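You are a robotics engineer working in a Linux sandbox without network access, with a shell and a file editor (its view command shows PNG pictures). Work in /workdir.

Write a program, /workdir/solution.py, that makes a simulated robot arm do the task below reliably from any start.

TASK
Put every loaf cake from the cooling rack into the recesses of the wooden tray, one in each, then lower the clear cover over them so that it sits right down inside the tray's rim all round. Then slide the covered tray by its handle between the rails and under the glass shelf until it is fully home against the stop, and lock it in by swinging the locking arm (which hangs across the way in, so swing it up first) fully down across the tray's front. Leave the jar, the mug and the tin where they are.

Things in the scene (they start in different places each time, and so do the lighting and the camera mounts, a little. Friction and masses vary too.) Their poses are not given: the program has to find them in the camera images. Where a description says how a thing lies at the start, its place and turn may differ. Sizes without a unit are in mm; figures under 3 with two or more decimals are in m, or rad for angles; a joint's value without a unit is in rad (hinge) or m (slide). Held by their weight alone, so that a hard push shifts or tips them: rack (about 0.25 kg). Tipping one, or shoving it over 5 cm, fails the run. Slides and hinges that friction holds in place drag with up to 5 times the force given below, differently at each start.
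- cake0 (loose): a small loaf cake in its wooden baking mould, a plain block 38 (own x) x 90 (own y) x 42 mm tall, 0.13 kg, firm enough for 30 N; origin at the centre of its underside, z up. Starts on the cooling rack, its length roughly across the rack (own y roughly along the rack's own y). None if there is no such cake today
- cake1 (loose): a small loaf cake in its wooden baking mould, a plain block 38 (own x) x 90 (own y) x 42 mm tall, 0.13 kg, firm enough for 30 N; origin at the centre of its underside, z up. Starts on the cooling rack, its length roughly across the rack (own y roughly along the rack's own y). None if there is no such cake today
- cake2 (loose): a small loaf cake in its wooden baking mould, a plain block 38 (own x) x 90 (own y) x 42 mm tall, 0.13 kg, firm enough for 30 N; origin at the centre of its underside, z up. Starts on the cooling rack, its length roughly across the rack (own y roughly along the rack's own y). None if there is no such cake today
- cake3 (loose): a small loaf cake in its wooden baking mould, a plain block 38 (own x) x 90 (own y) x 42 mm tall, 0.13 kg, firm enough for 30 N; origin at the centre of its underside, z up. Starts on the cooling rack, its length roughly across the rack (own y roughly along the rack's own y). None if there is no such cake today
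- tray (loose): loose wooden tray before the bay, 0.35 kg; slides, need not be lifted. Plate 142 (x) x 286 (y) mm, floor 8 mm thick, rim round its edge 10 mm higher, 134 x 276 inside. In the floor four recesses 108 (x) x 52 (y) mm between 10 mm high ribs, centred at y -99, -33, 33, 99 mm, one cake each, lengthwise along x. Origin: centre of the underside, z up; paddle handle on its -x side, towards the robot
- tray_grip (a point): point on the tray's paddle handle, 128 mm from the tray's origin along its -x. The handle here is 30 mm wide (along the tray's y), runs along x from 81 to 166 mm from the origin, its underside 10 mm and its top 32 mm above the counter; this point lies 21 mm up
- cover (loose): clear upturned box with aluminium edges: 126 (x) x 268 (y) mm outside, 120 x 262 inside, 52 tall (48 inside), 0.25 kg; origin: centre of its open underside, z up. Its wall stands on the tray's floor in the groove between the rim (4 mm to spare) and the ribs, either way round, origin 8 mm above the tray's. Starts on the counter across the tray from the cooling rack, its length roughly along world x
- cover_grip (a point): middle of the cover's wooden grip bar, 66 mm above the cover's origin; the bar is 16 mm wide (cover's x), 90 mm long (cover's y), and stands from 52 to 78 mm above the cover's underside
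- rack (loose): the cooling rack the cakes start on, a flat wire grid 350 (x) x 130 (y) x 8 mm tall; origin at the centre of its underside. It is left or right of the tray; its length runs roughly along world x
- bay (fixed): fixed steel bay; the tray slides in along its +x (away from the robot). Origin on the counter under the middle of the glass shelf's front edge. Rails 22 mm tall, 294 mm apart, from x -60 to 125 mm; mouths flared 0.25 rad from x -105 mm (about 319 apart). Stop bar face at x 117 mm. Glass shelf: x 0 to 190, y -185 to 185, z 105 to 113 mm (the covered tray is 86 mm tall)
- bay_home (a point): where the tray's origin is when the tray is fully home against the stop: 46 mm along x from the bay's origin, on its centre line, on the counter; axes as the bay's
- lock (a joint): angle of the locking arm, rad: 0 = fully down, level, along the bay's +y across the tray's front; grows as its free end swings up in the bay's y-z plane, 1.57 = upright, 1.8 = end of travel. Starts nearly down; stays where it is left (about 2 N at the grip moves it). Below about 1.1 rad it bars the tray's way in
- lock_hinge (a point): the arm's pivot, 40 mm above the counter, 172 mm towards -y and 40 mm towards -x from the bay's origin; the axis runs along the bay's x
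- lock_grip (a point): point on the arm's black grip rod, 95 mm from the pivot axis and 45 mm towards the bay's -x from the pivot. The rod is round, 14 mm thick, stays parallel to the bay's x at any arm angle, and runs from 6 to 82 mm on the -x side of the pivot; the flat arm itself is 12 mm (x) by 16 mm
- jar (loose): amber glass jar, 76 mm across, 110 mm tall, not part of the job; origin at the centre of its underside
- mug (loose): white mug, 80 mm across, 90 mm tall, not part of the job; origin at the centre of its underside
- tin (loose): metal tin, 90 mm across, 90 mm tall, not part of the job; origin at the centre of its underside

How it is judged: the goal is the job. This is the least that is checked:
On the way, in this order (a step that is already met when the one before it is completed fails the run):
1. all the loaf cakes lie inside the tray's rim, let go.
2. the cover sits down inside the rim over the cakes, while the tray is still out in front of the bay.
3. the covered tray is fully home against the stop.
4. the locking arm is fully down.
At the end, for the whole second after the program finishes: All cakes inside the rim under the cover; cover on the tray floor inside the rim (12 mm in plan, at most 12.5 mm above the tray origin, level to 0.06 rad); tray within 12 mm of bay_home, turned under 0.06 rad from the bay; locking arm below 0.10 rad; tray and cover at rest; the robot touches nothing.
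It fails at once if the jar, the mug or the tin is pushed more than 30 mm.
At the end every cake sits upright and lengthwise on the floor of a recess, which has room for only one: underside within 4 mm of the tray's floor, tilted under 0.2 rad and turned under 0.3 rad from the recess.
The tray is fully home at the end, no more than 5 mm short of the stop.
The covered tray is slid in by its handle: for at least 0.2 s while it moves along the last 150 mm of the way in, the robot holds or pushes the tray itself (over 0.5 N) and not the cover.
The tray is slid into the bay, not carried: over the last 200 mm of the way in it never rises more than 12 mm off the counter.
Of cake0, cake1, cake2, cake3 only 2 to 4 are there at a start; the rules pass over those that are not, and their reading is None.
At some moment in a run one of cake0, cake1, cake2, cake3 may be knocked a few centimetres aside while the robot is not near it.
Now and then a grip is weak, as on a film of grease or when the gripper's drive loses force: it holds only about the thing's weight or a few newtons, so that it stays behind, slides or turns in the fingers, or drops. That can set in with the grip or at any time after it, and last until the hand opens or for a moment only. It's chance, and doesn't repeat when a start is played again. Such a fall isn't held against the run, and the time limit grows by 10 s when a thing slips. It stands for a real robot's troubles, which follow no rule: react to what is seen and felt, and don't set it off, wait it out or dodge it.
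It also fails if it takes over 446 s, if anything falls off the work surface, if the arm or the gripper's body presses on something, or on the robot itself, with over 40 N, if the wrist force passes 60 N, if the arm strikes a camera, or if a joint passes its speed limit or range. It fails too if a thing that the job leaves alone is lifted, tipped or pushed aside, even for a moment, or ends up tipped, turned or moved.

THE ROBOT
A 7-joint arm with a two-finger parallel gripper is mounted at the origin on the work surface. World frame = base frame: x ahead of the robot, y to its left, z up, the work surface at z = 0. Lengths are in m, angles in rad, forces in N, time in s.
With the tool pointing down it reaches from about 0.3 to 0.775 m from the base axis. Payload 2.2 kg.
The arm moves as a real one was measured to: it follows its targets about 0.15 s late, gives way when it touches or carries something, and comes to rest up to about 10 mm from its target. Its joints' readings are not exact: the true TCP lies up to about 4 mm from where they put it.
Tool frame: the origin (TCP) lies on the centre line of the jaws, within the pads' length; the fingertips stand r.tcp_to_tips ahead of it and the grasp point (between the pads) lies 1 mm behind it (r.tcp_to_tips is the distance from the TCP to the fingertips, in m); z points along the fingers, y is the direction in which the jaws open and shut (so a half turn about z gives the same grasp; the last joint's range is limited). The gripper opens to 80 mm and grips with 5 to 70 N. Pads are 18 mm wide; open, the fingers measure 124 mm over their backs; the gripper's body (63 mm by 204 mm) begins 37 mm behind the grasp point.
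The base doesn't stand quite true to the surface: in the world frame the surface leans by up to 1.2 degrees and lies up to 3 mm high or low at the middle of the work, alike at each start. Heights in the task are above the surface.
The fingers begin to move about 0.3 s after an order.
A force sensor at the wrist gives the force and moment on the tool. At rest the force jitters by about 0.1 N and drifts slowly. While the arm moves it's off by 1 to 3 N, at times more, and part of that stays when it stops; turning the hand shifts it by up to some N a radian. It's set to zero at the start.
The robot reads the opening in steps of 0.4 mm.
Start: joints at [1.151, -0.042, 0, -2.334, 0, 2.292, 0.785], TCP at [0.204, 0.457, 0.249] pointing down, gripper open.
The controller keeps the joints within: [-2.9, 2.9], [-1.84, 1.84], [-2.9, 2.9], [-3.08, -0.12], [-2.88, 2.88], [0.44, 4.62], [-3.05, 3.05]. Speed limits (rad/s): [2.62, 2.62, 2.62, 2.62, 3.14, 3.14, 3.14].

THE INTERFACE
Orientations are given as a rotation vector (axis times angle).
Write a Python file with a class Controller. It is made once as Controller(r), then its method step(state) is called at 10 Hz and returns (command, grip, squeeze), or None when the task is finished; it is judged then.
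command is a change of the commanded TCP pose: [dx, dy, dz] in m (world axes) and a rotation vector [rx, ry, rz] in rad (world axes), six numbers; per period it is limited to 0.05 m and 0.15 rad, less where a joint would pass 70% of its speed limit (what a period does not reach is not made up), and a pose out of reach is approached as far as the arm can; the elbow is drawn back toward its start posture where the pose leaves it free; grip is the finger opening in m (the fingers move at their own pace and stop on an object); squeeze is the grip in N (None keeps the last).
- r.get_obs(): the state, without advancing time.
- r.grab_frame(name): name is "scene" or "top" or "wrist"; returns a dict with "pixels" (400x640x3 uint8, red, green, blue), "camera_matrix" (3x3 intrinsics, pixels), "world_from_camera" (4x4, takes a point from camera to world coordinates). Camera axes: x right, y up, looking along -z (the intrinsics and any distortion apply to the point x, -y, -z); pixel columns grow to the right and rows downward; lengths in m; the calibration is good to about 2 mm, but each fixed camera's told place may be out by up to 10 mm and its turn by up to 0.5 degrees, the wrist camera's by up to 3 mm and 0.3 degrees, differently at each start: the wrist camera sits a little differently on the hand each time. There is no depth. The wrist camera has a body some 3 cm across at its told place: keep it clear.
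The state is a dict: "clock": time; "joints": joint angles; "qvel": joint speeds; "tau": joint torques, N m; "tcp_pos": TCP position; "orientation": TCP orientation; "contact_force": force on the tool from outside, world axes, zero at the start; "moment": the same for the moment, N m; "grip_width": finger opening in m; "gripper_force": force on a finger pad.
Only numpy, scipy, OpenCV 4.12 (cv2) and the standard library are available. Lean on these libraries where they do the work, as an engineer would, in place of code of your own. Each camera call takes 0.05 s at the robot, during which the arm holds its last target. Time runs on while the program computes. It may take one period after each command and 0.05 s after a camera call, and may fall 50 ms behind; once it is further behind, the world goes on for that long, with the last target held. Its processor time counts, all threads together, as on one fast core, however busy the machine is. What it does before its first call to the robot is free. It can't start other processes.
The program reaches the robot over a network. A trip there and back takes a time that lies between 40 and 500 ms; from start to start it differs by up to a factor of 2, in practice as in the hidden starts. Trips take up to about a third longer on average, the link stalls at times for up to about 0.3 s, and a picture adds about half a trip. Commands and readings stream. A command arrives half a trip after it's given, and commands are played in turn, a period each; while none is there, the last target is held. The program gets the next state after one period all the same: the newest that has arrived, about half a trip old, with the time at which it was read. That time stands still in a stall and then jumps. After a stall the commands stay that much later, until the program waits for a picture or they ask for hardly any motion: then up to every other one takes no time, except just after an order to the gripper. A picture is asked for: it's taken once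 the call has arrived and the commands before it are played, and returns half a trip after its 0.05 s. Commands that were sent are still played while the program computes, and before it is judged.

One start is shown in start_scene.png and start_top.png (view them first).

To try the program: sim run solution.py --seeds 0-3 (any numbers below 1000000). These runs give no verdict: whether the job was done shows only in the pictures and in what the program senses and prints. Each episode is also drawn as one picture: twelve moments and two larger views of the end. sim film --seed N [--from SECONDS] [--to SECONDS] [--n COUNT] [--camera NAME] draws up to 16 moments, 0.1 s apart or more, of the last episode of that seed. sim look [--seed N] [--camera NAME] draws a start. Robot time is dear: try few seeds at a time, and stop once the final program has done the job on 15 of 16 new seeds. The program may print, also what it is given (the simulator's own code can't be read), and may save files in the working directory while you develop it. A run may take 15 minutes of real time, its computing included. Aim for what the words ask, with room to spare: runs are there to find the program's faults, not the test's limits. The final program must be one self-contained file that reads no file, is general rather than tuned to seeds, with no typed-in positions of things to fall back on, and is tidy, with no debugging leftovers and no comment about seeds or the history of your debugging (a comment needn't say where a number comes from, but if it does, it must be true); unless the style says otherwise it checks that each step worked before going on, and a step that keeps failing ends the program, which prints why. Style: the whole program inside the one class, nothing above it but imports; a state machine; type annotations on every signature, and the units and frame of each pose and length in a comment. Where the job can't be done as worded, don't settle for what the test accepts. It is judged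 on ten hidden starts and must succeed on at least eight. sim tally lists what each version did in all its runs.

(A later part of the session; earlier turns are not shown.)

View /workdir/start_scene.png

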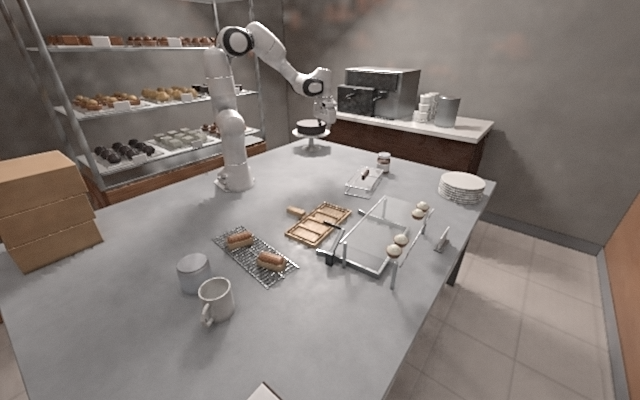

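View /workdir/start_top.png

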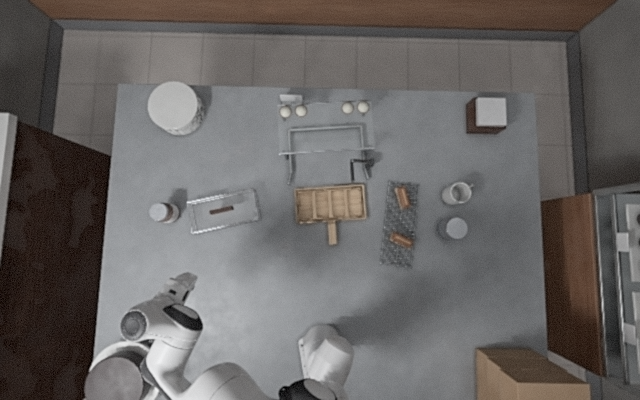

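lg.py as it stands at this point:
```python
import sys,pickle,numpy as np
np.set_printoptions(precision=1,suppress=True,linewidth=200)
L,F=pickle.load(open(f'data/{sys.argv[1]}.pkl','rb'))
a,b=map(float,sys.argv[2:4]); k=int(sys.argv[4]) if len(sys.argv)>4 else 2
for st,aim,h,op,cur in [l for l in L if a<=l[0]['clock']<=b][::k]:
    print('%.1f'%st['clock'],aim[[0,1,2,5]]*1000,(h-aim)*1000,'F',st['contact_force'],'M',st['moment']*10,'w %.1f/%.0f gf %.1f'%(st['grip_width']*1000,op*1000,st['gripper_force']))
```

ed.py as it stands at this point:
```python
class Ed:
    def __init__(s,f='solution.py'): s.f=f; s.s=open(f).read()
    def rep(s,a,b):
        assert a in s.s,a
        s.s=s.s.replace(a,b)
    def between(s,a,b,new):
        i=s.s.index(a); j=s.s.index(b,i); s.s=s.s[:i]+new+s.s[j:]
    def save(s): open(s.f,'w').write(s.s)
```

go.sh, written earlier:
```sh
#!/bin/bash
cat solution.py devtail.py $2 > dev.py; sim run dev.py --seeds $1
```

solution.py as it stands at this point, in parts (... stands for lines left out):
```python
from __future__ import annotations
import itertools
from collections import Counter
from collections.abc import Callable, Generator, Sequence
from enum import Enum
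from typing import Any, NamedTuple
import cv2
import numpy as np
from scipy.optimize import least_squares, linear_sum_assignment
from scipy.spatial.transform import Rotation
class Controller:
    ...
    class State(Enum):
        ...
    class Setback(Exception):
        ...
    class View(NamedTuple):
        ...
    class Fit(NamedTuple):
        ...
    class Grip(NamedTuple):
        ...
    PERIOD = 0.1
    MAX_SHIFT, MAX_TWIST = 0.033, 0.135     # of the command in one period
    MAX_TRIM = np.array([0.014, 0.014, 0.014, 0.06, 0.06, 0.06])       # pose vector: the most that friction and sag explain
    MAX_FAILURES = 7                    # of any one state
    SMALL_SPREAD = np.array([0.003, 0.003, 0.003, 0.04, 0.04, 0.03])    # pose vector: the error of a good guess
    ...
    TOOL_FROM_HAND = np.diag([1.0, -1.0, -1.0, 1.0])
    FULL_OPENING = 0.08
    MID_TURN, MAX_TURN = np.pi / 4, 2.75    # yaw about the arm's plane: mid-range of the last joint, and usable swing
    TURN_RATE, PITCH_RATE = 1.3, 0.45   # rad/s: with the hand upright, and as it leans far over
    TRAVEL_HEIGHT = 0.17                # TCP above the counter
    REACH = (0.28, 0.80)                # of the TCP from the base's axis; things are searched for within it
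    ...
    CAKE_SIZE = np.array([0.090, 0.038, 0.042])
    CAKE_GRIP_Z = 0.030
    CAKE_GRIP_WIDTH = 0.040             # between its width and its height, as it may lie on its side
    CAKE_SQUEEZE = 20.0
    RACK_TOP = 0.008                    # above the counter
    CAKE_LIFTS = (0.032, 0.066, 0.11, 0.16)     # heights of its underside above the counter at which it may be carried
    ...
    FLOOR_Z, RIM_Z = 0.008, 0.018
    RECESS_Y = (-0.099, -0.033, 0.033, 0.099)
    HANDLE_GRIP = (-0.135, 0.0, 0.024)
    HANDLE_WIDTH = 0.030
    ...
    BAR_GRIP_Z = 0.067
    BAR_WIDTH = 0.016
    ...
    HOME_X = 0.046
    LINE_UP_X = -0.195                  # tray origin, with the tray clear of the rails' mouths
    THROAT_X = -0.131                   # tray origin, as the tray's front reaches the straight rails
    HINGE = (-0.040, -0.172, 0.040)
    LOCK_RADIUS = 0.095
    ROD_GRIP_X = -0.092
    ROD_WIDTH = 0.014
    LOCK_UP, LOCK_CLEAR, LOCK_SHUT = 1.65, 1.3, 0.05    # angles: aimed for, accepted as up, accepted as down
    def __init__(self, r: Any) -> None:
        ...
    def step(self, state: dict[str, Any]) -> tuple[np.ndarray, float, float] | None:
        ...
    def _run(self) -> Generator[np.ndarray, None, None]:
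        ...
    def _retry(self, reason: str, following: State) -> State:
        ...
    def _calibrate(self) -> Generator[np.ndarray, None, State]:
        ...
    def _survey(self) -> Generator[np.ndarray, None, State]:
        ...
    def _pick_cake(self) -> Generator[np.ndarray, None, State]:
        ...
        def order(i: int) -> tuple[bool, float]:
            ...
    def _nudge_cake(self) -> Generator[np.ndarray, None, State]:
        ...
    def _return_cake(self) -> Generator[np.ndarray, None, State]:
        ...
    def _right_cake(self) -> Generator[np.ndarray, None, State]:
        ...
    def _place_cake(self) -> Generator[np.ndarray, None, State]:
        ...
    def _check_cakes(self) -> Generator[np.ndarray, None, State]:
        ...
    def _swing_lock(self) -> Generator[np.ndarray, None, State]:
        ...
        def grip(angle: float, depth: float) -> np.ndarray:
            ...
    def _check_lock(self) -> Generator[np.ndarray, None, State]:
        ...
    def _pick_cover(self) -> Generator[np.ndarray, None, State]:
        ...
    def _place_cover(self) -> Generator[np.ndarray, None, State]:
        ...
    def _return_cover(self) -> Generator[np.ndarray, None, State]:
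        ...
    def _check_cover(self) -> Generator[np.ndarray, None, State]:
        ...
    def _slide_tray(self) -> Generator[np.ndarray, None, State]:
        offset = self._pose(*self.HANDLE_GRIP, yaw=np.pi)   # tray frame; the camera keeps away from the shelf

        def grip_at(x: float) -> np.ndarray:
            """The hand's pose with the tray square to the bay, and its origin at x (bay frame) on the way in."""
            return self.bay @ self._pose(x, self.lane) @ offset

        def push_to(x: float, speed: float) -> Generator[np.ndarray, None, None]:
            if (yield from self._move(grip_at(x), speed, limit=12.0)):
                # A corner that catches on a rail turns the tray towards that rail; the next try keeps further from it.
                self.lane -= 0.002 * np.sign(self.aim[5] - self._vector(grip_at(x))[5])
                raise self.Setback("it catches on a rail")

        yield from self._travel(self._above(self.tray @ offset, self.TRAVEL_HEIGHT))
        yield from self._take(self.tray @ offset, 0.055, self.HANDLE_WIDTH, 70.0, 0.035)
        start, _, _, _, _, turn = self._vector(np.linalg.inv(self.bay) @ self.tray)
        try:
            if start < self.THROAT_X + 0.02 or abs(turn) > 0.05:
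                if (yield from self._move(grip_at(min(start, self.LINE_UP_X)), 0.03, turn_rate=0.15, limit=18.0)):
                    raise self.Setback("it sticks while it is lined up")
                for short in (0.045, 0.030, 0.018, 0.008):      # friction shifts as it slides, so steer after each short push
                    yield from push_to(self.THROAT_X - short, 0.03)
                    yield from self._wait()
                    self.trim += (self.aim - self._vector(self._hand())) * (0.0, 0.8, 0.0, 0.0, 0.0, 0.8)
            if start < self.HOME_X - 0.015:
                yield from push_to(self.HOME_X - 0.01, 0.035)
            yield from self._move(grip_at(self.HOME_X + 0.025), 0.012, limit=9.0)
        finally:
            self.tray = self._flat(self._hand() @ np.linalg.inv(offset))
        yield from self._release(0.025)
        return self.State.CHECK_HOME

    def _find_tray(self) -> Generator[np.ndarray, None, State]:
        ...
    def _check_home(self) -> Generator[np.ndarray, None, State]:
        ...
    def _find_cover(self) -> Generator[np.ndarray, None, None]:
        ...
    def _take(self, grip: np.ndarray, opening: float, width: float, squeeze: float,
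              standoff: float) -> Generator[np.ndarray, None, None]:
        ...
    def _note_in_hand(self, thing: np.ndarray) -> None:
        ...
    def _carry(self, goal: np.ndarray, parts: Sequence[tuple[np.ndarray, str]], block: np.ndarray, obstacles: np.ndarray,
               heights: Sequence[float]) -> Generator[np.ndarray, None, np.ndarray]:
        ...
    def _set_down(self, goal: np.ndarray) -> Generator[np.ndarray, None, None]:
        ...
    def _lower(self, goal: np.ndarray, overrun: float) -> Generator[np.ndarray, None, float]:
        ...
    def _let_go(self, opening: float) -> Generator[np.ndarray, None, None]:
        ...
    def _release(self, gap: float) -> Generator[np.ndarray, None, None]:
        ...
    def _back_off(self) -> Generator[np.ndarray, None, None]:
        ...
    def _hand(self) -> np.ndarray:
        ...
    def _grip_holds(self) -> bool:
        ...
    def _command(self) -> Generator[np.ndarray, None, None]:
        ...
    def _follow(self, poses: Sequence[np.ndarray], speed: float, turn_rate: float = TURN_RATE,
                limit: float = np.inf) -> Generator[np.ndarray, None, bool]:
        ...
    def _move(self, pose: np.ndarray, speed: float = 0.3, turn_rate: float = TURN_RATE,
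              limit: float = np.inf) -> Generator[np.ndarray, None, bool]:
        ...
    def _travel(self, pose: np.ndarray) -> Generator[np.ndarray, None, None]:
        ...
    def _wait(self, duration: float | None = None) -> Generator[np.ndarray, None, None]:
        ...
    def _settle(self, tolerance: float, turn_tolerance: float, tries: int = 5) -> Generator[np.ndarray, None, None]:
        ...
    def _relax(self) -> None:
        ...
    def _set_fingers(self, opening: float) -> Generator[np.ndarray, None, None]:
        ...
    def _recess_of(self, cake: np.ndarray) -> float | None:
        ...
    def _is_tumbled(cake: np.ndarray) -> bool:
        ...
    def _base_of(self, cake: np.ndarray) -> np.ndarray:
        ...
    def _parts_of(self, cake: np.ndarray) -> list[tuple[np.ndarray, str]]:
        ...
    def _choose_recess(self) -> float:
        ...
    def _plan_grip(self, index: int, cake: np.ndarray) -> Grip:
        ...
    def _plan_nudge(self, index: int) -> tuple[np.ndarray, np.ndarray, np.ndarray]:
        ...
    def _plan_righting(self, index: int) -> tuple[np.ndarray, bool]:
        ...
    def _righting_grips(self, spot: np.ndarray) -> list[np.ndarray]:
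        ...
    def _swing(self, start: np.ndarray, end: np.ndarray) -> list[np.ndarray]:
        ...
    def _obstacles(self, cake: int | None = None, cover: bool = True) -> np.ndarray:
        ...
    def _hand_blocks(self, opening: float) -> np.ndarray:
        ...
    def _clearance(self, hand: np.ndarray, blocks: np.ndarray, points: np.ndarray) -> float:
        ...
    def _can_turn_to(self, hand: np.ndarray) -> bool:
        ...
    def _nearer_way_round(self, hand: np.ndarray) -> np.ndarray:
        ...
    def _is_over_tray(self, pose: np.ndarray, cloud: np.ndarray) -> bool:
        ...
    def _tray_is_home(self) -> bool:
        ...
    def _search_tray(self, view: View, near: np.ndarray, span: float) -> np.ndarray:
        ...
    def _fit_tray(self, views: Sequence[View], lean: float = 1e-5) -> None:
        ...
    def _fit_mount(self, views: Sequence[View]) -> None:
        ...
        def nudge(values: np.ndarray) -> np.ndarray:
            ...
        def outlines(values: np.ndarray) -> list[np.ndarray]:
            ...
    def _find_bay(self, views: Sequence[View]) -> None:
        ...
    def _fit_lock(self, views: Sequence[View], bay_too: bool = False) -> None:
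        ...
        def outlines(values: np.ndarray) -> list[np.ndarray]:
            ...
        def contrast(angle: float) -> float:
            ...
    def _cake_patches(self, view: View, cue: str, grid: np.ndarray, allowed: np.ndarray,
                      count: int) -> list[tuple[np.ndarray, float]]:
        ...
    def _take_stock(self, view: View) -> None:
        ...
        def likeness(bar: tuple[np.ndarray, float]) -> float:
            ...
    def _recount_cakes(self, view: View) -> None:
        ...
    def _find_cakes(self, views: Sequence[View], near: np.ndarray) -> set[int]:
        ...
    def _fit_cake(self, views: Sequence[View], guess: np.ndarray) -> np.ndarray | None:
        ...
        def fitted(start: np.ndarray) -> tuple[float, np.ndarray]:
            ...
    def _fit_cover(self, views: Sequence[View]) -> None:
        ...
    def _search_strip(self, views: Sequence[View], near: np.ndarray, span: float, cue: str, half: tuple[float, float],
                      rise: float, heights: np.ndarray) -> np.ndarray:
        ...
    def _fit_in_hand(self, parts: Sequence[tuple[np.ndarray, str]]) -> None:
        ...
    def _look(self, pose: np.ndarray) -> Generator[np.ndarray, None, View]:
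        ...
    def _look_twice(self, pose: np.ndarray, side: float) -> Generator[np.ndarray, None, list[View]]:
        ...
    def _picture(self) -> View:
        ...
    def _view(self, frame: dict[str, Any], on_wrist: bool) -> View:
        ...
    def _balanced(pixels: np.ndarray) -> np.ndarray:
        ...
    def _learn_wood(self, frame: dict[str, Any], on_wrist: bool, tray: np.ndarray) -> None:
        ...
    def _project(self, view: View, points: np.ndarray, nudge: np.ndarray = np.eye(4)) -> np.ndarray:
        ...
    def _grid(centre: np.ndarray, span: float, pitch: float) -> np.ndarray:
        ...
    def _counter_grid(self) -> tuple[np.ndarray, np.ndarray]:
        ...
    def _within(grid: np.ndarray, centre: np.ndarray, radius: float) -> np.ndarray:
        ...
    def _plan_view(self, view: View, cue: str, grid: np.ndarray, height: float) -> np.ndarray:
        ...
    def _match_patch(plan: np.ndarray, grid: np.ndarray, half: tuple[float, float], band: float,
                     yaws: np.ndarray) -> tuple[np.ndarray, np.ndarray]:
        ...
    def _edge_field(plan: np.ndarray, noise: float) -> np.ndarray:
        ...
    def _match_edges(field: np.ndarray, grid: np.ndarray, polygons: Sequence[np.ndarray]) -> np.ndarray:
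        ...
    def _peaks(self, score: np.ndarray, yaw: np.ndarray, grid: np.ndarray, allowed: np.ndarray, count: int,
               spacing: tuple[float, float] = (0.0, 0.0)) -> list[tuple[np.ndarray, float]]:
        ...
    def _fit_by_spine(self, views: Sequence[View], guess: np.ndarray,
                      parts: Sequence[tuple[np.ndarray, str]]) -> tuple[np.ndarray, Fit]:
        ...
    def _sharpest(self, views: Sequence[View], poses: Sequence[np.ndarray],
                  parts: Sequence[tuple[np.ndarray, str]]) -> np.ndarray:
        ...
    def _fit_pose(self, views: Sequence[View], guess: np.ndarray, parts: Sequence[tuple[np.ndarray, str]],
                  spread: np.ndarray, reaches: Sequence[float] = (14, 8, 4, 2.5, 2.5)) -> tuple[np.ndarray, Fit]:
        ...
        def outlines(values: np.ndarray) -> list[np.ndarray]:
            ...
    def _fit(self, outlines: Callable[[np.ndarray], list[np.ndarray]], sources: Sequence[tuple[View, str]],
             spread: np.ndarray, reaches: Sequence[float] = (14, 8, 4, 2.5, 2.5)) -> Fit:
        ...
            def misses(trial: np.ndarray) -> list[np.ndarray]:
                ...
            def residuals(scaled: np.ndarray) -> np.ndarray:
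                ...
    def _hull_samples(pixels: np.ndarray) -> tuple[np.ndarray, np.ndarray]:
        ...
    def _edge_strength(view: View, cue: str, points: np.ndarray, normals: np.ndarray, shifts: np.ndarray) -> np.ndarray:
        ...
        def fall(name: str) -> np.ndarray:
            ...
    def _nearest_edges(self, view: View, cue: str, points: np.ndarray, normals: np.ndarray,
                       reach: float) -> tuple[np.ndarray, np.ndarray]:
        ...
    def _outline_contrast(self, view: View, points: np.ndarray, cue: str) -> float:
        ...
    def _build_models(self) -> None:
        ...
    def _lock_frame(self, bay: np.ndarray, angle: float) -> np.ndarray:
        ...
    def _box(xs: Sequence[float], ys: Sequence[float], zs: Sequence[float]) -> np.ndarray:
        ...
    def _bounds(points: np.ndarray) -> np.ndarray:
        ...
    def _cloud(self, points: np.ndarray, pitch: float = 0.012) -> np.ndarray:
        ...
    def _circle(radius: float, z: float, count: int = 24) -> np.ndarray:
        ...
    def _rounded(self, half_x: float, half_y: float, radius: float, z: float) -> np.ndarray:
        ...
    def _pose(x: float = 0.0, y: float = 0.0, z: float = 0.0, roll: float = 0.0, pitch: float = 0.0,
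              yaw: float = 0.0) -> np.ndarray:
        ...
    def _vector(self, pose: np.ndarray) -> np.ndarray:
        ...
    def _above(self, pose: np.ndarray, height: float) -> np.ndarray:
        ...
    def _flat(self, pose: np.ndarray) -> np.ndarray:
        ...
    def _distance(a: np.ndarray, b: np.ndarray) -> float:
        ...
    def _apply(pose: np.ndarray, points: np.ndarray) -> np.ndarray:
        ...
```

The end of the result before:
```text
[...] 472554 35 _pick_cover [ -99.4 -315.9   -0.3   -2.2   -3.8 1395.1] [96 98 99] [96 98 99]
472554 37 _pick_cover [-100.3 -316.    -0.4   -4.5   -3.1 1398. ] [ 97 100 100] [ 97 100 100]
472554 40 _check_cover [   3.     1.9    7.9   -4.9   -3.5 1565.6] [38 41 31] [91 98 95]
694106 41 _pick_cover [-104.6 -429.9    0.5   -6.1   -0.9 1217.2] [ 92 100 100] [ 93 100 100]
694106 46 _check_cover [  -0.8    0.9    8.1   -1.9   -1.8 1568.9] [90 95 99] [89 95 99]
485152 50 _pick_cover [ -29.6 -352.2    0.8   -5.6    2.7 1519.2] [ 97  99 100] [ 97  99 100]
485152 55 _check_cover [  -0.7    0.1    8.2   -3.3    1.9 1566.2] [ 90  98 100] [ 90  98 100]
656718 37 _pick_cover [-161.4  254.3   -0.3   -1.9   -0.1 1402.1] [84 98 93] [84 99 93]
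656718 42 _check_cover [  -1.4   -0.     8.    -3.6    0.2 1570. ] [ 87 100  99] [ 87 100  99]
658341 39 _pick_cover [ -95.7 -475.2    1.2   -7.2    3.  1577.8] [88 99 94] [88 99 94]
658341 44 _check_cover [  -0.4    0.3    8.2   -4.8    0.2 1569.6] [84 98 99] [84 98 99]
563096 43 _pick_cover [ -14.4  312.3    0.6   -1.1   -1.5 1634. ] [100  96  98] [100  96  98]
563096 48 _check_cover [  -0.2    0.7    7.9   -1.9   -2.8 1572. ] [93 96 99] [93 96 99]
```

```bash
cd /workdir && ./go.sh 100; source injf.sh; inj 22 "[('_slide_tray','t',11,99,0.003)]"; python3 lg.py 003993 0 400 3 | awk '$0~/70\.0|70\.1|69\.9/' | cut -c1-130 | head -42
```

```text
seed 100: ran (175.26 s, 6.38 s of it while the program computed)
  peaks (forces smoothed over 0.04 s; joint_speed as a share of its limit): {'wrist_N': 17.0, 'joint_speed': 0.48}
  printed:
    174 s: done; 2 cakes covered, tray 1.7 mm from the stop, locking arm at -0.01 rad
    TAG 003993 cakes [  -6.9 -100.2    9.   -66.1   -4.    16.3] [ -2.  100.5   8.2  -1.1 -21.8 -23. ] cover [  -1.4   -0.     8.1    2.4    0.5 1568.1] tray [44.3 -0.8  0.1 -0.  -0.   5.1] lock -0.01
seed 100 drawn, picture: /workdir/pics/film_24_100.png
1 run
seed 22: ran (186.84 s, 7.56 s of it while the program computed)
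  peaks (forces smoothed over 0.04 s; joint_speed as a share of its limit): {'wrist_N': 20.3, 'joint_speed': 0.5}
  printed:
    INJECT 141.7 _slide_tray t 11
    151 s: trouble trying to check that the tray is home: it is not against the stop
    185 s: done; 2 cakes covered, tray -0.3 mm from the stop, locking arm at -0.01 rad
    TAG 472554 cakes [  0.8 -98.4   7.2  -3.3 -24.8  10.5] [ -4.6  99.5   8.4   2.2 -12.3 -10.7] cover [  -0.3    0.8    8.    -4.7   -2.5 1570.8] tray [46.3  2.6 -0.1 -0.  -0.  11.3] lock -0.013
seed 22 drawn, picture: /workdir/pics/film_25_22.png
1 run
70.0 [561.  151.8 180.1 -25.7] [ -4.4 -48.1   1.5  18.5 -16.8   7.8] F [-1.2 -0.9  0.9] M [-0.6  0.3 -0.1] w 80.1/80 gf 0.0
74.1 [ 650.9   15.5  170.1 3037.6] [ -20.6   26.     3.4  -15.5    8.9 -645.4] F [0.1 2.5 0.1] M [-0.7  0.1  0.1] w 80.1/80 gf 0.0
134.1 [ 425.1  120.8   24.1 3116.3] [-0.7 -0.1  1.8  0.9 -0.8 -2. ] F [ 0.7  0.8 -0.3] M [-1.7 -1.1  0.6] w 29.5/0 gf 70.0
134.4 [ 423.5  123.4   23.8 3087.7] [ 0.9 -2.7  2.1  1.1 -0.7 26.8] F [0.3 1.4 0.1] M [-0.5 -0.5  0.5] w 29.5/0 gf 70.0
134.7 [ 421.9  126.    23.6 3059. ] [ 2.5 -5.2  2.3  1.2 -0.7 55.5] F [0.1 1.6 0.1] M [-0.3 -0.4  0.3] w 29.5/0 gf 70.0
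135.0 [ 421.9  126.    23.6 3059. ] [ 2.4 -5.2  2.2  2.9 -0.3 55.6] F [-0.1  0.2  2.4] M [-1.2  0.3  0.4] w 29.5/0 gf 70.0
135.3 [ 421.9  126.    23.6 3059. ] [ 1.6 -1.3  2.2  4.8  1.5 34.6] F [0.3 1.1 0.9] M [ 2.2 -0.9  0.3] w 29.5/0 gf 70.0
135.6 [ 427.3  125.5   23.6 3059. ] [-3.9 -0.7  2.2  5.   1.6 33.3] F [0.1 1.1 0.8] M [ 3.2 -0.6  0.8] w 29.5/0 gf 70.0
135.9 [ 435.4  124.9   23.6 3059. ] [-12.   -0.    2.2   5.    1.6  33.3] F [0.6 1.2 1. ] M [ 3.1 -0.6  0.9] w 29.5/0 gf 70.0
136.2 [ 440.8  124.4   23.6 3059. ] [-17.    0.4   2.3   4.8   2.2  33.1] F [-1.7  1.6 -0.6] M [4.  3.8 0.5] w 29.5/0 gf 70.0
136.5 [ 440.8  124.4   23.6 3059. ] [-8.6  0.3  2.3  3.4 11.2 28.8] F [-2.2  1.3 -0.4] M [2.4 6.2 0.4] w 29.5/0 gf 70.0
136.8 [ 440.8  124.4   23.6 3059. ] [-2.2  0.4  2.3  2.2 18.1 25.8] F [-1.8  1.5  1.9] M [0.9 8.3 0.4] w 29.5/0 gf 70.0
137.1 [ 443.3  124.2   23.6 3059. ] [-4.6  0.6  2.3  2.2 18.3 25.8] F [-1.9  1.2  1.6] M [0.8 8.2 0.3] w 29.5/0 gf 70.0
137.4 [ 450.8  123.6   23.6 3059. ] [-12.1   1.2   2.3   2.2  18.3  25.8] F [-1.9  1.3  1.8] M [0.7 8.3 0.4] w 29.5/0 gf 70.0
137.7 [ 455.8  123.2   23.6 3059. ] [-15.9   1.6   2.3   2.   19.6  21.9] F [-2.3  2.4  1.1] M [1.8 8.9 1.1] w 29.5/0 gf 70.0
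137.9 [ 455.8  123.2   23.6 3059. ] [-9.5  0.9  2.3  2.7 22.1 15.3] F [-2.2  2.   1.2] M [2.  9.  0.6] w 29.5/0 gf 70.0
138.3 [ 455.8  123.2   23.6 3059. ] [-2.1  0.8  2.2  3.6 22.9 11.7] F [-2.1  1.3  1.6] M [2.6 8.9 0.5] w 29.5/0 gf 70.0
138.6 [ 458.2  123.    23.6 3059. ] [-4.3  0.9  2.1  3.6 22.8 11.6] F [-1.9  1.3  1.7] M [2.5 8.7 0.5] w 29.5/0 gf 70.0
138.8 [ 465.3  122.4   23.6 3059. ] [-11.5   1.5   2.1   3.7  22.8  11.6] F [-1.9  1.5  1.6] M [2.6 8.7 0.5] w 29.5/0 gf 70.0
139.2 [ 467.7  122.2   23.6 3059. ] [-13.1   1.6   2.3   3.7  22.5   9.9] F [-3.1  2.6  1.1] M [3.8 9.6 1.2] w 29.5/0 gf 70.0
139.5 [ 467.7  122.2   23.6 3059. ] [-6.2  0.7  2.3  3.5 23.   4. ] F [-2.2  1.4  0.8] M [3.3 9.  0.8] w 29.5/0 gf 70.0
139.8 [ 467.7  122.2   23.6 3059. ] [-2.   0.3  2.1  3.6 22.7  0.9] F [-1.6  1.7  1.2] M [2.7 8.4 0.6] w 29.5/0 gf 70.0
140.1 [ 472.7  121.8   23.6 3059. ] [-7.   0.7  2.1  3.6 22.7  0.9] F [-1.7  1.3  1.7] M [2.6 8.5 0.6] w 29.5/0 gf 70.0
140.4 [ 477.7  121.4   23.6 3059. ] [-12.    1.1   2.1   3.6  22.7   0.9] F [-1.9  1.7  1.7] M [2.7 8.6 0.6] w 29.5/0 gf 70.0
140.7 [ 477.7  121.4   23.6 3059. ] [-9.7  0.9  2.3  3.6 22.4 -0.8] F [-1.9  2.3  1.1] M [3.3 9.2 0.8] w 29.5/0 gf 70.0
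141.0 [ 477.7  121.4   23.6 3059. ] [-2.3  0.1  2.1  3.4 22.8 -6.1] F [-1.4  1.3  1.7] M [2.7 8.7 0.7] w 29.5/0 gf 70.0
141.3 [ 481.1  121.1   23.6 3059. ] [-5.4  0.4  2.1  3.4 22.7 -6.3] F [-1.7  1.1  1.5] M [2.4 8.5 0.6] w 29.5/0 gf 70.0
141.6 [ 491.4  120.2   23.6 3059. ] [-15.7   1.2   2.1   3.4  22.6  -6.3] F [-1.9  1.5  1.9] M [2.4 8.6 0.6] w 29.5/0 gf 70.0
141.8 [ 501.6  119.4   23.6 3059. ] [-25.2   2.    2.3   3.5  22.3  -6.8] F [-2.4  1.5  0.9] M [3.1 9.9 0.8] w 29.5/0 gf 70.0
142.2 [ 511.9  118.5   23.6 3059. ] [-24.4   2.    2.2   3.1  22.9 -14.1] F [-2.5  1.9  1. ] M [2.5 9.  0.6] w 29.5/0 gf 70.0
142.5 [ 522.2  117.7   23.6 3059. ] [-24.5   2.1   2.2   3.   22.7 -20.1] F [-2.   2.2  0.8] M [2.3 9.  0.5] w 29.5/0 gf 70.0
142.8 [ 532.4  116.8   23.6 3059. ] [-24.9   2.4   2.2   2.9  22.6 -21.6] F [-1.6  2.7  0.1] M [2.5 8.9 0.8] w 29.5/0 gf 70.0
143.1 [ 542.7  116.    23.6 3059. ] [-25.6   2.5   2.2   2.8  22.5 -21.7] F [-2.   1.6  0.5] M [2.3 9.  0.8] w 29.5/0 gf 70.0
143.3 [ 552.9  115.1   23.6 3059. ] [-26.5   2.5   2.2   2.8  22.3 -21.8] F [-2.3  2.3  0.6] M [2.3 8.8 0.8] w 29.5/0 gf 70.0
143.7 [ 563.2  114.3   23.6 3059. ] [-25.2   2.5   2.2   2.7  22.2 -21.9] F [-1.6  1.7  0.3] M [2.2 8.9 0.7] w 29.5/0 gf 70.0
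143.9 [ 573.5  113.4   23.6 3059. ] [-26.1   2.5   2.2   2.7  22.1 -22.1] F [-1.8  1.7  0.5] M [2.1 8.8 0.8] w 29.5/0 gf 70.0
144.3 [ 583.7  112.6   23.6 3059. ] [-25.3   2.5   2.2   2.6  21.9 -22.2] F [-2.3  1.9  0.7] M [2.  8.8 0.8] w 29.5/0 gf 70.0
144.6 [ 594.   111.7   23.6 3059. ] [-25.1   2.5   2.2   2.5  21.8 -22.3] F [-1.6  1.2  0.9] M [1.8 8.8 0.6] w 29.5/0 gf 70.0
144.9 [ 604.2  110.9   23.6 3059. ] [-25.2   2.5   2.2   2.4  21.6 -22.4] F [-2.1  1.5  1.1] M [1.8 8.8 0.7] w 29.5/0 gf 70.0
145.2 [ 614.5  110.    23.6 3059. ] [-25.6   2.5   2.1   2.3  21.4 -22.5] F [-2.   1.6  0.3] M [1.6 8.8 0.7] w 29.5/0 gf 70.0
145.5 [ 624.7  109.2   23.6 3059. ] [-26.    2.6   2.1   2.2  21.2 -22.6] F [-1.4  1.3  0.5] M [1.4 8.7 0.7] w 29.5/0 gf 70.0
145.8 [ 635.   108.3   23.6 3059. ] [-25.5   2.6   2.1   2.   21.  -22.7] F [-1.8  2.1  0.8] M [1.3 8.6 0.7] w 29.5/0 gf 70.0
```

```bash
cd /workdir && python3 - <<'E'
from ed import Ed
e=Ed()
e.rep('''            if start < self.THROAT_X + 0.02 or abs(turn) > 0.05:
''','''            if start < self.THROAT_X + 0.02 or abs(turn) > 0.05:
                steered = [1, 5]        # y and yaw, in which friction pulls otherwise as the tray slides than at rest
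                self.trim[steered] = 0.0
''')
e.rep('''                for short in (0.045, 0.030, 0.018, 0.008):      # friction shifts as it slides, so steer after each short push
''','''                for short in (0.045, 0.030, 0.018, 0.008):
''')
e.rep('''self.trim += (self.aim - self._vector(self._hand())) * (0.0, 0.8, 0.0, 0.0, 0.0, 0.8)''','''self.trim[steered] += 0.8 * (self.aim - self._vector(self._hand()))[steered]''')
e.save()
E
sed -n 215,560p solution.py
```

```text
        self.tray = self._search_tray(views[0], rough, 0.06)
        self._fit_tray(views[:1], lean=0.01)
        self._learn_wood(self.robot.grab_frame("wrist"), True, self.tray)
        for x, yaw in ((0.10, 0.0), (0.09, np.pi), (0.0, np.pi)):      # tray frame
            views.append((yield from self._look(self.tray @ self._pose(x, 0.0, 0.21, yaw=yaw))))
        self._fit_mount([views[0], views[2], views[3]])
        self.top_fix = self._pose(*(self.tray - rough)[:2, 3])
        self._find_bay(views[1:3])
        return self.State.SURVEY

    def _survey(self) -> Generator[np.ndarray, None, State]:
        """Finds the loose things roughly, in a picture from above with the arm out of the way."""
        if self.top_frame is None:
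            yield from self._travel(self.parked)
            self.top_frame = self.robot.grab_frame("top")
        view, self.top_frame = self._view(self.top_frame, False), None
        if self.cakes:
            self._recount_cakes(view)
        else:
            self._take_stock(view)
        return self.State.PICK_CAKE

    def _pick_cake(self) -> Generator[np.ndarray, None, State]:
        loose = [i for i, cake in enumerate(self.cakes) if self._recess_of(cake) is None]
        if not loose:
            return self.State.CHECK_CAKES
        grips = {i: self._plan_grip(i, self.cakes[i]) for i in loose}

        def order(i: int) -> tuple[bool, float]:
            """A tumbled cake that is not in the tray's way waits until the rack is clear."""
            can_wait = self._is_tumbled(self.cakes[i]) and not self._is_over_tray(self.cakes[i], self.cake_cloud)
            return can_wait, grips[i].cost + self._distance(self.cakes[i], self.tray)

        self.cake_index = index = min(loose, key=order)
        views = yield from self._look_twice(self._above(grips[index].pose, self.TRAVEL_HEIGHT), 0.03)
        if index not in self._find_cakes(views, self.cakes[index]):
            return self._retry("it is not where it was last seen", self.State.SURVEY)
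        cake = self.cakes[index]
        if self._recess_of(cake) is not None:
            return self.State.CHECK_CAKES
        grip = self._plan_grip(index, cake)
        if grip.cramped:
            return self._retry("there is no room for the hand", self.State.NUDGE_CAKE)

        yield from self._travel(self._above(grip.pose, self.TRAVEL_HEIGHT))
        yield from self._move(grip.pose @ self._pose(z=0.045))
        yield from self._wait(0.3)
        seen, fit = self._fit_pose([self._picture()], cake, self._parts_of(cake), self.SMALL_SPREAD, (5, 3, 2.5))
        if fit.matched[:2].mean() < 0.45 or self._distance(seen, cake) > 0.005:
            raise self.Setback("it has moved")
        yield from self._take(grip.pose, grip.opening, self.CAKE_GRIP_WIDTH, self.CAKE_SQUEEZE, 0.035)
        self._note_in_hand(self._base_of(cake))
        return self.State.RETURN_CAKE if self._is_tumbled(cake) else self.State.PLACE_CAKE

    def _nudge_cake(self) -> Generator[np.ndarray, None, State]:
        """Pushes a cake, with shut fingers, to where it can be gripped."""
        start, end, moved = self._plan_nudge(self.cake_index)
        self.opening = 0.0
        yield from self._travel(self._above(start, self.TRAVEL_HEIGHT))
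        yield from self._move(start @ self._pose(z=0.045), 0.2)
        yield from self._settle(0.002, 0.03)
        if (yield from self._move(start, 0.04, limit=7.0)):
            raise self.Setback("the hand meets something on its way down")
        self.cakes[self.cake_index] = moved
        yield from self._move(end, 0.04, limit=7.0)
        yield from self._move(self._pose(*0.15 * (start - end)[:2, 3], 0.05) @ self._pose(*self.aim), 0.1)
        return self.State.PICK_CAKE

    def _return_cake(self) -> Generator[np.ndarray, None, State]:
        """Lays the held cake, still on its side, where there is most room to turn it."""
        index = self.cake_index
        spot, has_room = self._plan_righting(index)
        parts = [(self._apply(self.on_side, points), cue) for points, cue in self.tumbled_parts]
        try:
            spot = yield from self._carry(spot, parts, self.cake_block, self._obstacles(cake=index), self.CAKE_LIFTS)
            yield from self._set_down(spot @ np.linalg.inv(self.in_hand))
        finally:
            self.cakes[index] = self._hand() @ self.in_hand @ self.on_side
        yield from self._release(0.02)
        return self.State.RIGHT_CAKE if has_room else self._retry("there is no room to turn it", self.State.PICK_CAKE)

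    def _right_cake(self) -> Generator[np.ndarray, None, State]:
        """The jaws do not span a cake's length, so it is pitched onto its end, gripped the other way and pitched down."""
        spot, _ = self._plan_righting(self.cake_index)
        low, first, second = self._righting_grips(spot)
        if self.cakes[self.cake_index][:3, 2] @ low[:3, 1] < 0:     # its top has to come to face the second grip's +x
            first, second = second, first
        for start, end in ((low, first), (second, low)):
            yield from self._travel(self._above(start, self.TRAVEL_HEIGHT))
            yield from self._move(start @ self._pose(z=0.06), 0.15, self.PITCH_RATE)
            yield from self._take(start, 0.068, self.CAKE_GRIP_WIDTH, self.CAKE_SQUEEZE, 0.04)
            yield from self._follow(self._swing(start, end), 0.08, self.PITCH_RATE)
            yield from self._set_down(end)
            yield from self._release(0.025)
            yield from self._move(self._above(end, self.TRAVEL_HEIGHT), 0.15, self.PITCH_RATE)
        self.cakes[self.cake_index] = spot
        return self.State.PICK_CAKE

    def _place_cake(self) -> Generator[np.ndarray, None, State]:
        index = self.cake_index
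        seat = self.tray @ self._pose(0.0, self._choose_recess(), self.FLOOR_Z)
        try:
            seat = yield from self._carry(seat, self.held_cake_parts, self.cake_block, self._obstacles(cake=index),
                                          self.CAKE_LIFTS)
        finally:
            self.cakes[index] = self._hand() @ self.in_hand
        self.cakes[index] = seat
        slant = self._vector(self.in_hand)[3] / 2   # a cake gripped aslant shares that with the hand, and rights itself
        seat = seat @ self._pose(z=abs(slant) * self.CAKE_SIZE[1] / 2, roll=slant)
        yield from self._move(self._pose(z=0.022) @ seat @ np.linalg.inv(self.in_hand), 0.15)
        yield from self._wait(0.3)
        self._fit_in_hand(self.held_cake_parts)
        goal = seat @ np.linalg.inv(self.in_hand)
        yield from self._move(self._pose(z=0.018) @ goal, 0.1)
        yield from self._settle(0.0018, 0.025)
        yield from self._lower(goal, 0.003)
        yield from self._release(0.011)
        return self.State.CHECK_CAKES

    def _check_cakes(self) -> Generator[np.ndarray, None, State]:
        views = yield from self._look_twice(self._nearer_way_round(self.tray @ self._pose(z=0.18)), 0.035)
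        self.tray = self._search_tray(views[0], self.tray, 0.06)
        self._fit_tray(views)
        seen = self._find_cakes(views, self.tray)
        if any(self._recess_of(cake) is not None and i not in seen for i, cake in enumerate(self.cakes)):
            raise self.Setback("a cake is missing from its recess")
        if self._recess_of(self.cakes[self.cake_index]) is None:
            return self._retry("the last one moved does not sit in a recess", self.State.PICK_CAKE)
        if any(self._recess_of(cake) is None for cake in self.cakes):
            return self.State.PICK_CAKE
        return self.State.PICK_COVER if self.lock > self.LOCK_CLEAR else self.State.SWING_LOCK

    def _swing_lock(self) -> Generator[np.ndarray, None, State]:
        """Swings the locking arm by its rod: down if the tray is home, and otherwise up."""
        def grip(angle: float, depth: float) -> np.ndarray:
            """Hand pose with the rod lying depth behind the TCP; the camera keeps away from the shelf."""
            _, y, z = self._apply(self._lock_frame(np.eye(4), angle), np.array([0.0, self.LOCK_RADIUS, 0.0]))   # bay frame
            return self.bay @ self._pose(self.ROD_GRIP_X, y, z - depth, yaw=np.pi)

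        # As the rod turns between the pads it rolls towards the fingertips, so the grip starts deep.
        angles = np.linspace(self.lock, 0.0 if self.tray_home else self.LOCK_UP, 20)
        arc = [grip(angle, depth) for angle, depth in zip(angles, np.linspace(0.004, 0.0, 20))]
        yield from self._travel(self._above(arc[0], max(self.TRAVEL_HEIGHT, arc[0][2, 3] + 0.045)))
        yield from self._take(arc[0], 0.056, self.ROD_WIDTH, 25.0, 0.025)
        if (yield from self._follow(arc, 0.05, limit=32.0)):
            raise self.Setback("it is blocked")
        if self.tray_home:      # the arm gives way to the hinge's friction, so press on until the end is felt
            yield from self._move(self._pose(z=-0.04) @ arc[-1], 0.012, limit=9.0)
        yield from self._release(0.04)
        return self.State.CHECK_LOCK

    def _check_lock(self) -> Generator[np.ndarray, None, State]:
        views = yield from self._look_twice(self.bay @ self._pose(-0.08, -0.01, 0.24, yaw=np.pi), 0.06)
        self._fit_lock(views)
        if (self.lock > self.LOCK_SHUT) if self.tray_home else (self.lock < self.LOCK_CLEAR):
            return self._retry(f"it stands at {self.lock:.2f} rad", self.State.SWING_LOCK)
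        if not self.tray_home:
            return self.State.CHECK_CAKES
        self._fit_tray(views)
        return self.State.DONE if self._tray_is_home() else self._retry("the tray has moved", self.State.CHECK_HOME)

    def _pick_cover(self) -> Generator[np.ndarray, None, State]:
        yield from self._find_cover()
        grip = self._nearer_way_round(self.cover @ self._pose(z=self.BAR_GRIP_Z))
        yield from self._travel(self._above(grip, self.TRAVEL_HEIGHT))
        yield from self._take(grip, 0.045, self.BAR_WIDTH, 50.0, 0.03)
        self._note_in_hand(self.cover)
        return self.State.RETURN_COVER if self._is_over_tray(self.cover, self.cover_cloud) else self.State.PLACE_COVER

    def _place_cover(self) -> Generator[np.ndarray, None, State]:
        seat = self.tray @ self._pose(z=self.FLOOR_Z, yaw=np.pi / 2)
        try:
            seat = yield from self._carry(seat, self.cover_parts, self.cover_block, self._obstacles(cover=False),
                                          (0.066, 0.10, 0.125))
            for height, tolerance in ((0.052, 0.002), (0.017, 0.0007)):    # underside above its seat
                yield from self._wait()
                self._fit_in_hand(self.cover_parts)
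                goal = seat @ np.linalg.inv(self.in_hand)
                if (yield from self._move(self._pose(z=height) @ goal, 0.05, limit=6.0)):
                    return self._retry("it meets something above the rim", self.State.RETURN_COVER)
                yield from self._settle(tolerance, 7 * tolerance)
            short = yield from self._lower(goal, 0.003)
        finally:
            self.cover = self._hand() @ self.in_hand
        if short > 0.005:
            return self._retry(f"it stops {short * 1000:.0f} mm above the tray's floor", self.State.RETURN_COVER)
        yield from self._release(0.02)
        return self.State.CHECK_COVER

    def _return_cover(self) -> Generator[np.ndarray, None, State]:
        """Clears the tray of a cover that is not seated, so that the tray and the cakes can be looked at again."""
        try:
            spot = yield from self._carry(self.cover_start, self.cover_parts, self.cover_block,
                                          self._obstacles(cover=False), (0.075, 0.10, 0.125))
            yield from self._set_down(spot @ np.linalg.inv(self.in_hand))
        finally:
            self.cover = self._hand() @ self.in_hand
        yield from self._release(0.02)
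        return self.State.CHECK_CAKES

    def _check_cover(self) -> Generator[np.ndarray, None, State]:
        yield from self._find_cover()
        if not self._is_over_tray(self.cover, self.cover_cloud):
            return self.State.CHECK_CAKES
        x, y, z, roll, pitch, _ = self._vector(np.linalg.inv(self.tray) @ self.cover)
        if max(abs(x), abs(y)) > 0.012 or z > self.FLOOR_Z + 0.003 or max(abs(roll), abs(pitch)) > 0.03:
            return self._retry("it is not down inside the rim", self.State.PICK_COVER)
        return self.State.SLIDE_TRAY

    def _slide_tray(self) -> Generator[np.ndarray, None, State]:
        offset = self._pose(*self.HANDLE_GRIP, yaw=np.pi)   # tray frame; the camera keeps away from the shelf

        def grip_at(x: float) -> np.ndarray:
            """The hand's pose with the tray square to the bay, and its origin at x (bay frame) on the way in."""
            return self.bay @ self._pose(x, self.lane) @ offset

        def push_to(x: float, speed: float) -> Generator[np.ndarray, None, None]:
            if (yield from self._move(grip_at(x), speed, limit=12.0)):
                # A corner that catches on a rail turns the tray towards that rail; the next try keeps further from it.
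                self.lane -= 0.002 * np.sign(self.aim[5] - self._vector(grip_at(x))[5])
                raise self.Setback("it catches on a rail")

        yield from self._travel(self._above(self.tray @ offset, self.TRAVEL_HEIGHT))
        yield from self._take(self.tray @ offset, 0.055, self.HANDLE_WIDTH, 70.0, 0.035)
        start, _, _, _, _, turn = self._vector(np.linalg.inv(self.bay) @ self.tray)
        try:
            if start < self.THROAT_X + 0.02 or abs(turn) > 0.05:
                steered = [1, 5]        # y and yaw, in which friction pulls otherwise as the tray slides than at rest
                self.trim[steered] = 0.0
                if (yield from self._move(grip_at(min(start, self.LINE_UP_X)), 0.03, turn_rate=0.15, limit=18.0)):
                    raise self.Setback("it sticks while it is lined up")
                for short in (0.045, 0.030, 0.018, 0.008):
                    yield from push_to(self.THROAT_X - short, 0.03)
                    yield from self._wait()
                    self.trim[steered] += 0.8 * (self.aim - self._vector(self._hand()))[steered]
            if start < self.HOME_X - 0.015:
                yield from push_to(self.HOME_X - 0.01, 0.035)
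            yield from self._move(grip_at(self.HOME_X + 0.025), 0.012, limit=9.0)
        finally:
            self.tray = self._flat(self._hand() @ np.linalg.inv(offset))
        yield from self._release(0.025)
        return self.State.CHECK_HOME

    def _find_tray(self) -> Generator[np.ndarray, None, State]:
        """Looks from high up for the covered tray, which may have stayed anywhere along the way in."""
        view = yield from self._look(self.bay @ self._pose(-0.18, 0.0, 0.33, yaw=np.pi))
        self.tray = self._search_tray(view, self.bay @ self._pose(-0.08), 0.16)
        return self.State.CHECK_HOME

    def _check_home(self) -> Generator[np.ndarray, None, State]:
        view = yield from self._look(self.tray @ self._pose(-0.10, 0.0, 0.2, yaw=np.pi))
        slid = [self.tray @ self._pose(x) for x in np.arange(-0.07, 0.03, 0.0015)]      # the fingers may have slid on the handle
        self.tray = self._sharpest([view], slid, self.tray_parts)
        self._fit_tray([view])
        if not self._tray_is_home():
            return self._retry("it is not against the stop", self.State.SLIDE_TRAY)
        self.tray_home = True
        return self.State.SWING_LOCK

    # ------------------------------------------------------------------ steps shared by the states

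    def _find_cover(self) -> Generator[np.ndarray, None, None]:
        """Looks down on where the cover was last known to be, and measures its pose."""
        self._fit_cover((yield from self._look_twice(self._above(self._nearer_way_round(self.cover), 0.22), 0.035)))

    def _take(self, grip: np.ndarray, opening: float, width: float, squeeze: float,
              standoff: float) -> Generator[np.ndarray, None, None]:
        """Comes down to the grip pose from the standoff, and shuts the fingers on a thing of the width."""
        self.opening = opening
        yield from self._move(grip @ self._pose(z=standoff), 0.2)
        yield from self._settle(0.002, 0.025)
        if (yield from self._move(grip, 0.05, limit=8.0)):
            raise self.Setback("the hand meets something on its way down")
        yield from self._settle(0.0025, 0.03, tries=1)
        self.approach, self.squeeze = opening, squeeze
        yield from self._set_fingers(0.0)
        shut, force = self.obs["grip_width"], self.obs["gripper_force"]
        if abs(shut - width) > 0.006 or force < squeeze / 2:
            raise self.Setback(f"the fingers shut to {shut * 1000:.0f} mm with {force:.0f} N")
        self.held_width = shut

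    def _note_in_hand(self, thing: np.ndarray) -> None:
        """Notes how a thing just gripped at this pose sits in the hand; the jaws have centred it and lined it up."""
        _, _, _, roll, pitch, yaw = self._vector(np.linalg.inv(self._hand()) @ thing)
        gripped = np.linalg.inv(thing) @ self._hand()[:, 3]     # the TCP, in the thing's frame
        turn = self._pose(roll=roll, pitch=pitch, yaw=np.pi * np.round(yaw / np.pi))
        self.in_hand = turn @ self._pose(-gripped[0], 0.0, -gripped[2])

    def _carry(self, goal: np.ndarray, parts: Sequence[tuple[np.ndarray, str]], block: np.ndarray, obstacles: np.ndarray,
               heights: Sequence[float]) -> Generator[np.ndarray, None, np.ndarray]:
        """Brings the held thing over the goal pose, by the lowest clear way; returns the goal, turned as chosen."""
        hand_on_thing = np.linalg.inv(self.in_hand)
        start = self._hand() @ self.in_hand
        blocks = np.concatenate([self._hand_blocks(self.held_width), [self._bounds(self._apply(self.in_hand, block))]])
        towards = (goal - start)[:2, 3]
        sidesteps = [np.zeros(2)] + [0.1 * np.sign(axis @ towards) * axis for axis in start[:2, :2].T]
        ways = []
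        for end, height, sidestep in itertools.product((goal, goal @ self._pose(yaw=np.pi)), heights, sidesteps):
            lifted = self._above(start, max(height, start[2, 3] + 0.012))
            way = [p @ hand_on_thing for p in (lifted, self._pose(*sidestep) @ lifted, self._above(end, lifted[2, 3]))]
            if self._can_turn_to(way[-1]):
                path = np.array([self._vector(p) for p in way])
                samples = np.vstack([np.linspace(path[0], path[1], 4), np.linspace(path[1], path[2], 14)])
                crowding = sum(max(0.012 - self._clearance(self._pose(*v), blocks, obstacles), 0.0) for v in samples)
                cost = 30 * crowding + height + 0.02 * abs(path[2, 5] - path[0, 5]) + 0.1 * np.linalg.norm(sidestep)
                ways.append((cost, way, end))
        _, way, end = min(ways, key=lambda option: option[0])
        yield from self._move(way[0], 0.1)
        yield from self._wait(0.2)
        self._fit_in_hand(parts)
        slip = self._vector(self.in_hand @ hand_on_thing)
        if np.abs(slip[:3]).max() > 0.005 or abs(slip[4]) > 0.12:
            raise self.Setback("it slides in the fingers as it is lifted")
        yield from self._follow(way[1:], 0.2, turn_rate=0.9)
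        return end

    def _set_down(self, goal: np.ndarray) -> Generator[np.ndarray, None, None]:
        """Stands the held thing on a flat place, with the hand at the goal pose."""
        yield from self._move(self._pose(z=0.015) @ goal, 0.1)
        yield from self._settle(0.003, 0.03)
        if (yield from self._lower(goal, 0.005)) > 0.008:
            raise self.Setback("something is in the way under it")

    def _lower(self, goal: np.ndarray, overrun: float) -> Generator[np.ndarray, None, float]:
        """Lowers the hand until its load is borne, at most overrun past the goal; returns its height over the goal."""
        yield from self._move(self._pose(z=-overrun) @ goal, 0.02, limit=5.0)
        yield from self._wait()
        return float(self._hand()[2, 3] - goal[2, 3])

    def _let_go(self, opening: float) -> Generator[np.ndarray, None, None]:
        """Takes the strain off the arm and opens the fingers."""
        self.held_width = self.in_hand = self.approach = None
        self._relax()
        yield from self._wait(0.2)
        yield from self._set_fingers(opening)

    def _release(self, gap: float) -> Generator[np.ndarray, None, None]:
        """Lets go, opening the fingers by the gap, and lifts them off the thing."""
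        yield from self._let_go(min(self.obs["grip_width"] + gap, self.FULL_OPENING))
        yield from self._move(self._pose(z=0.035) @ self._pose(*self.aim), 0.1)

    def _back_off(self) -> Generator[np.ndarray, None, None]:
        """After a setback: sets down what is still carried, lets go and lifts the hand clear, feeling for a snag."""
        carrying = self.in_hand is not None and self._grip_holds()
        self.held_width = None
        yield from self._wait()
```

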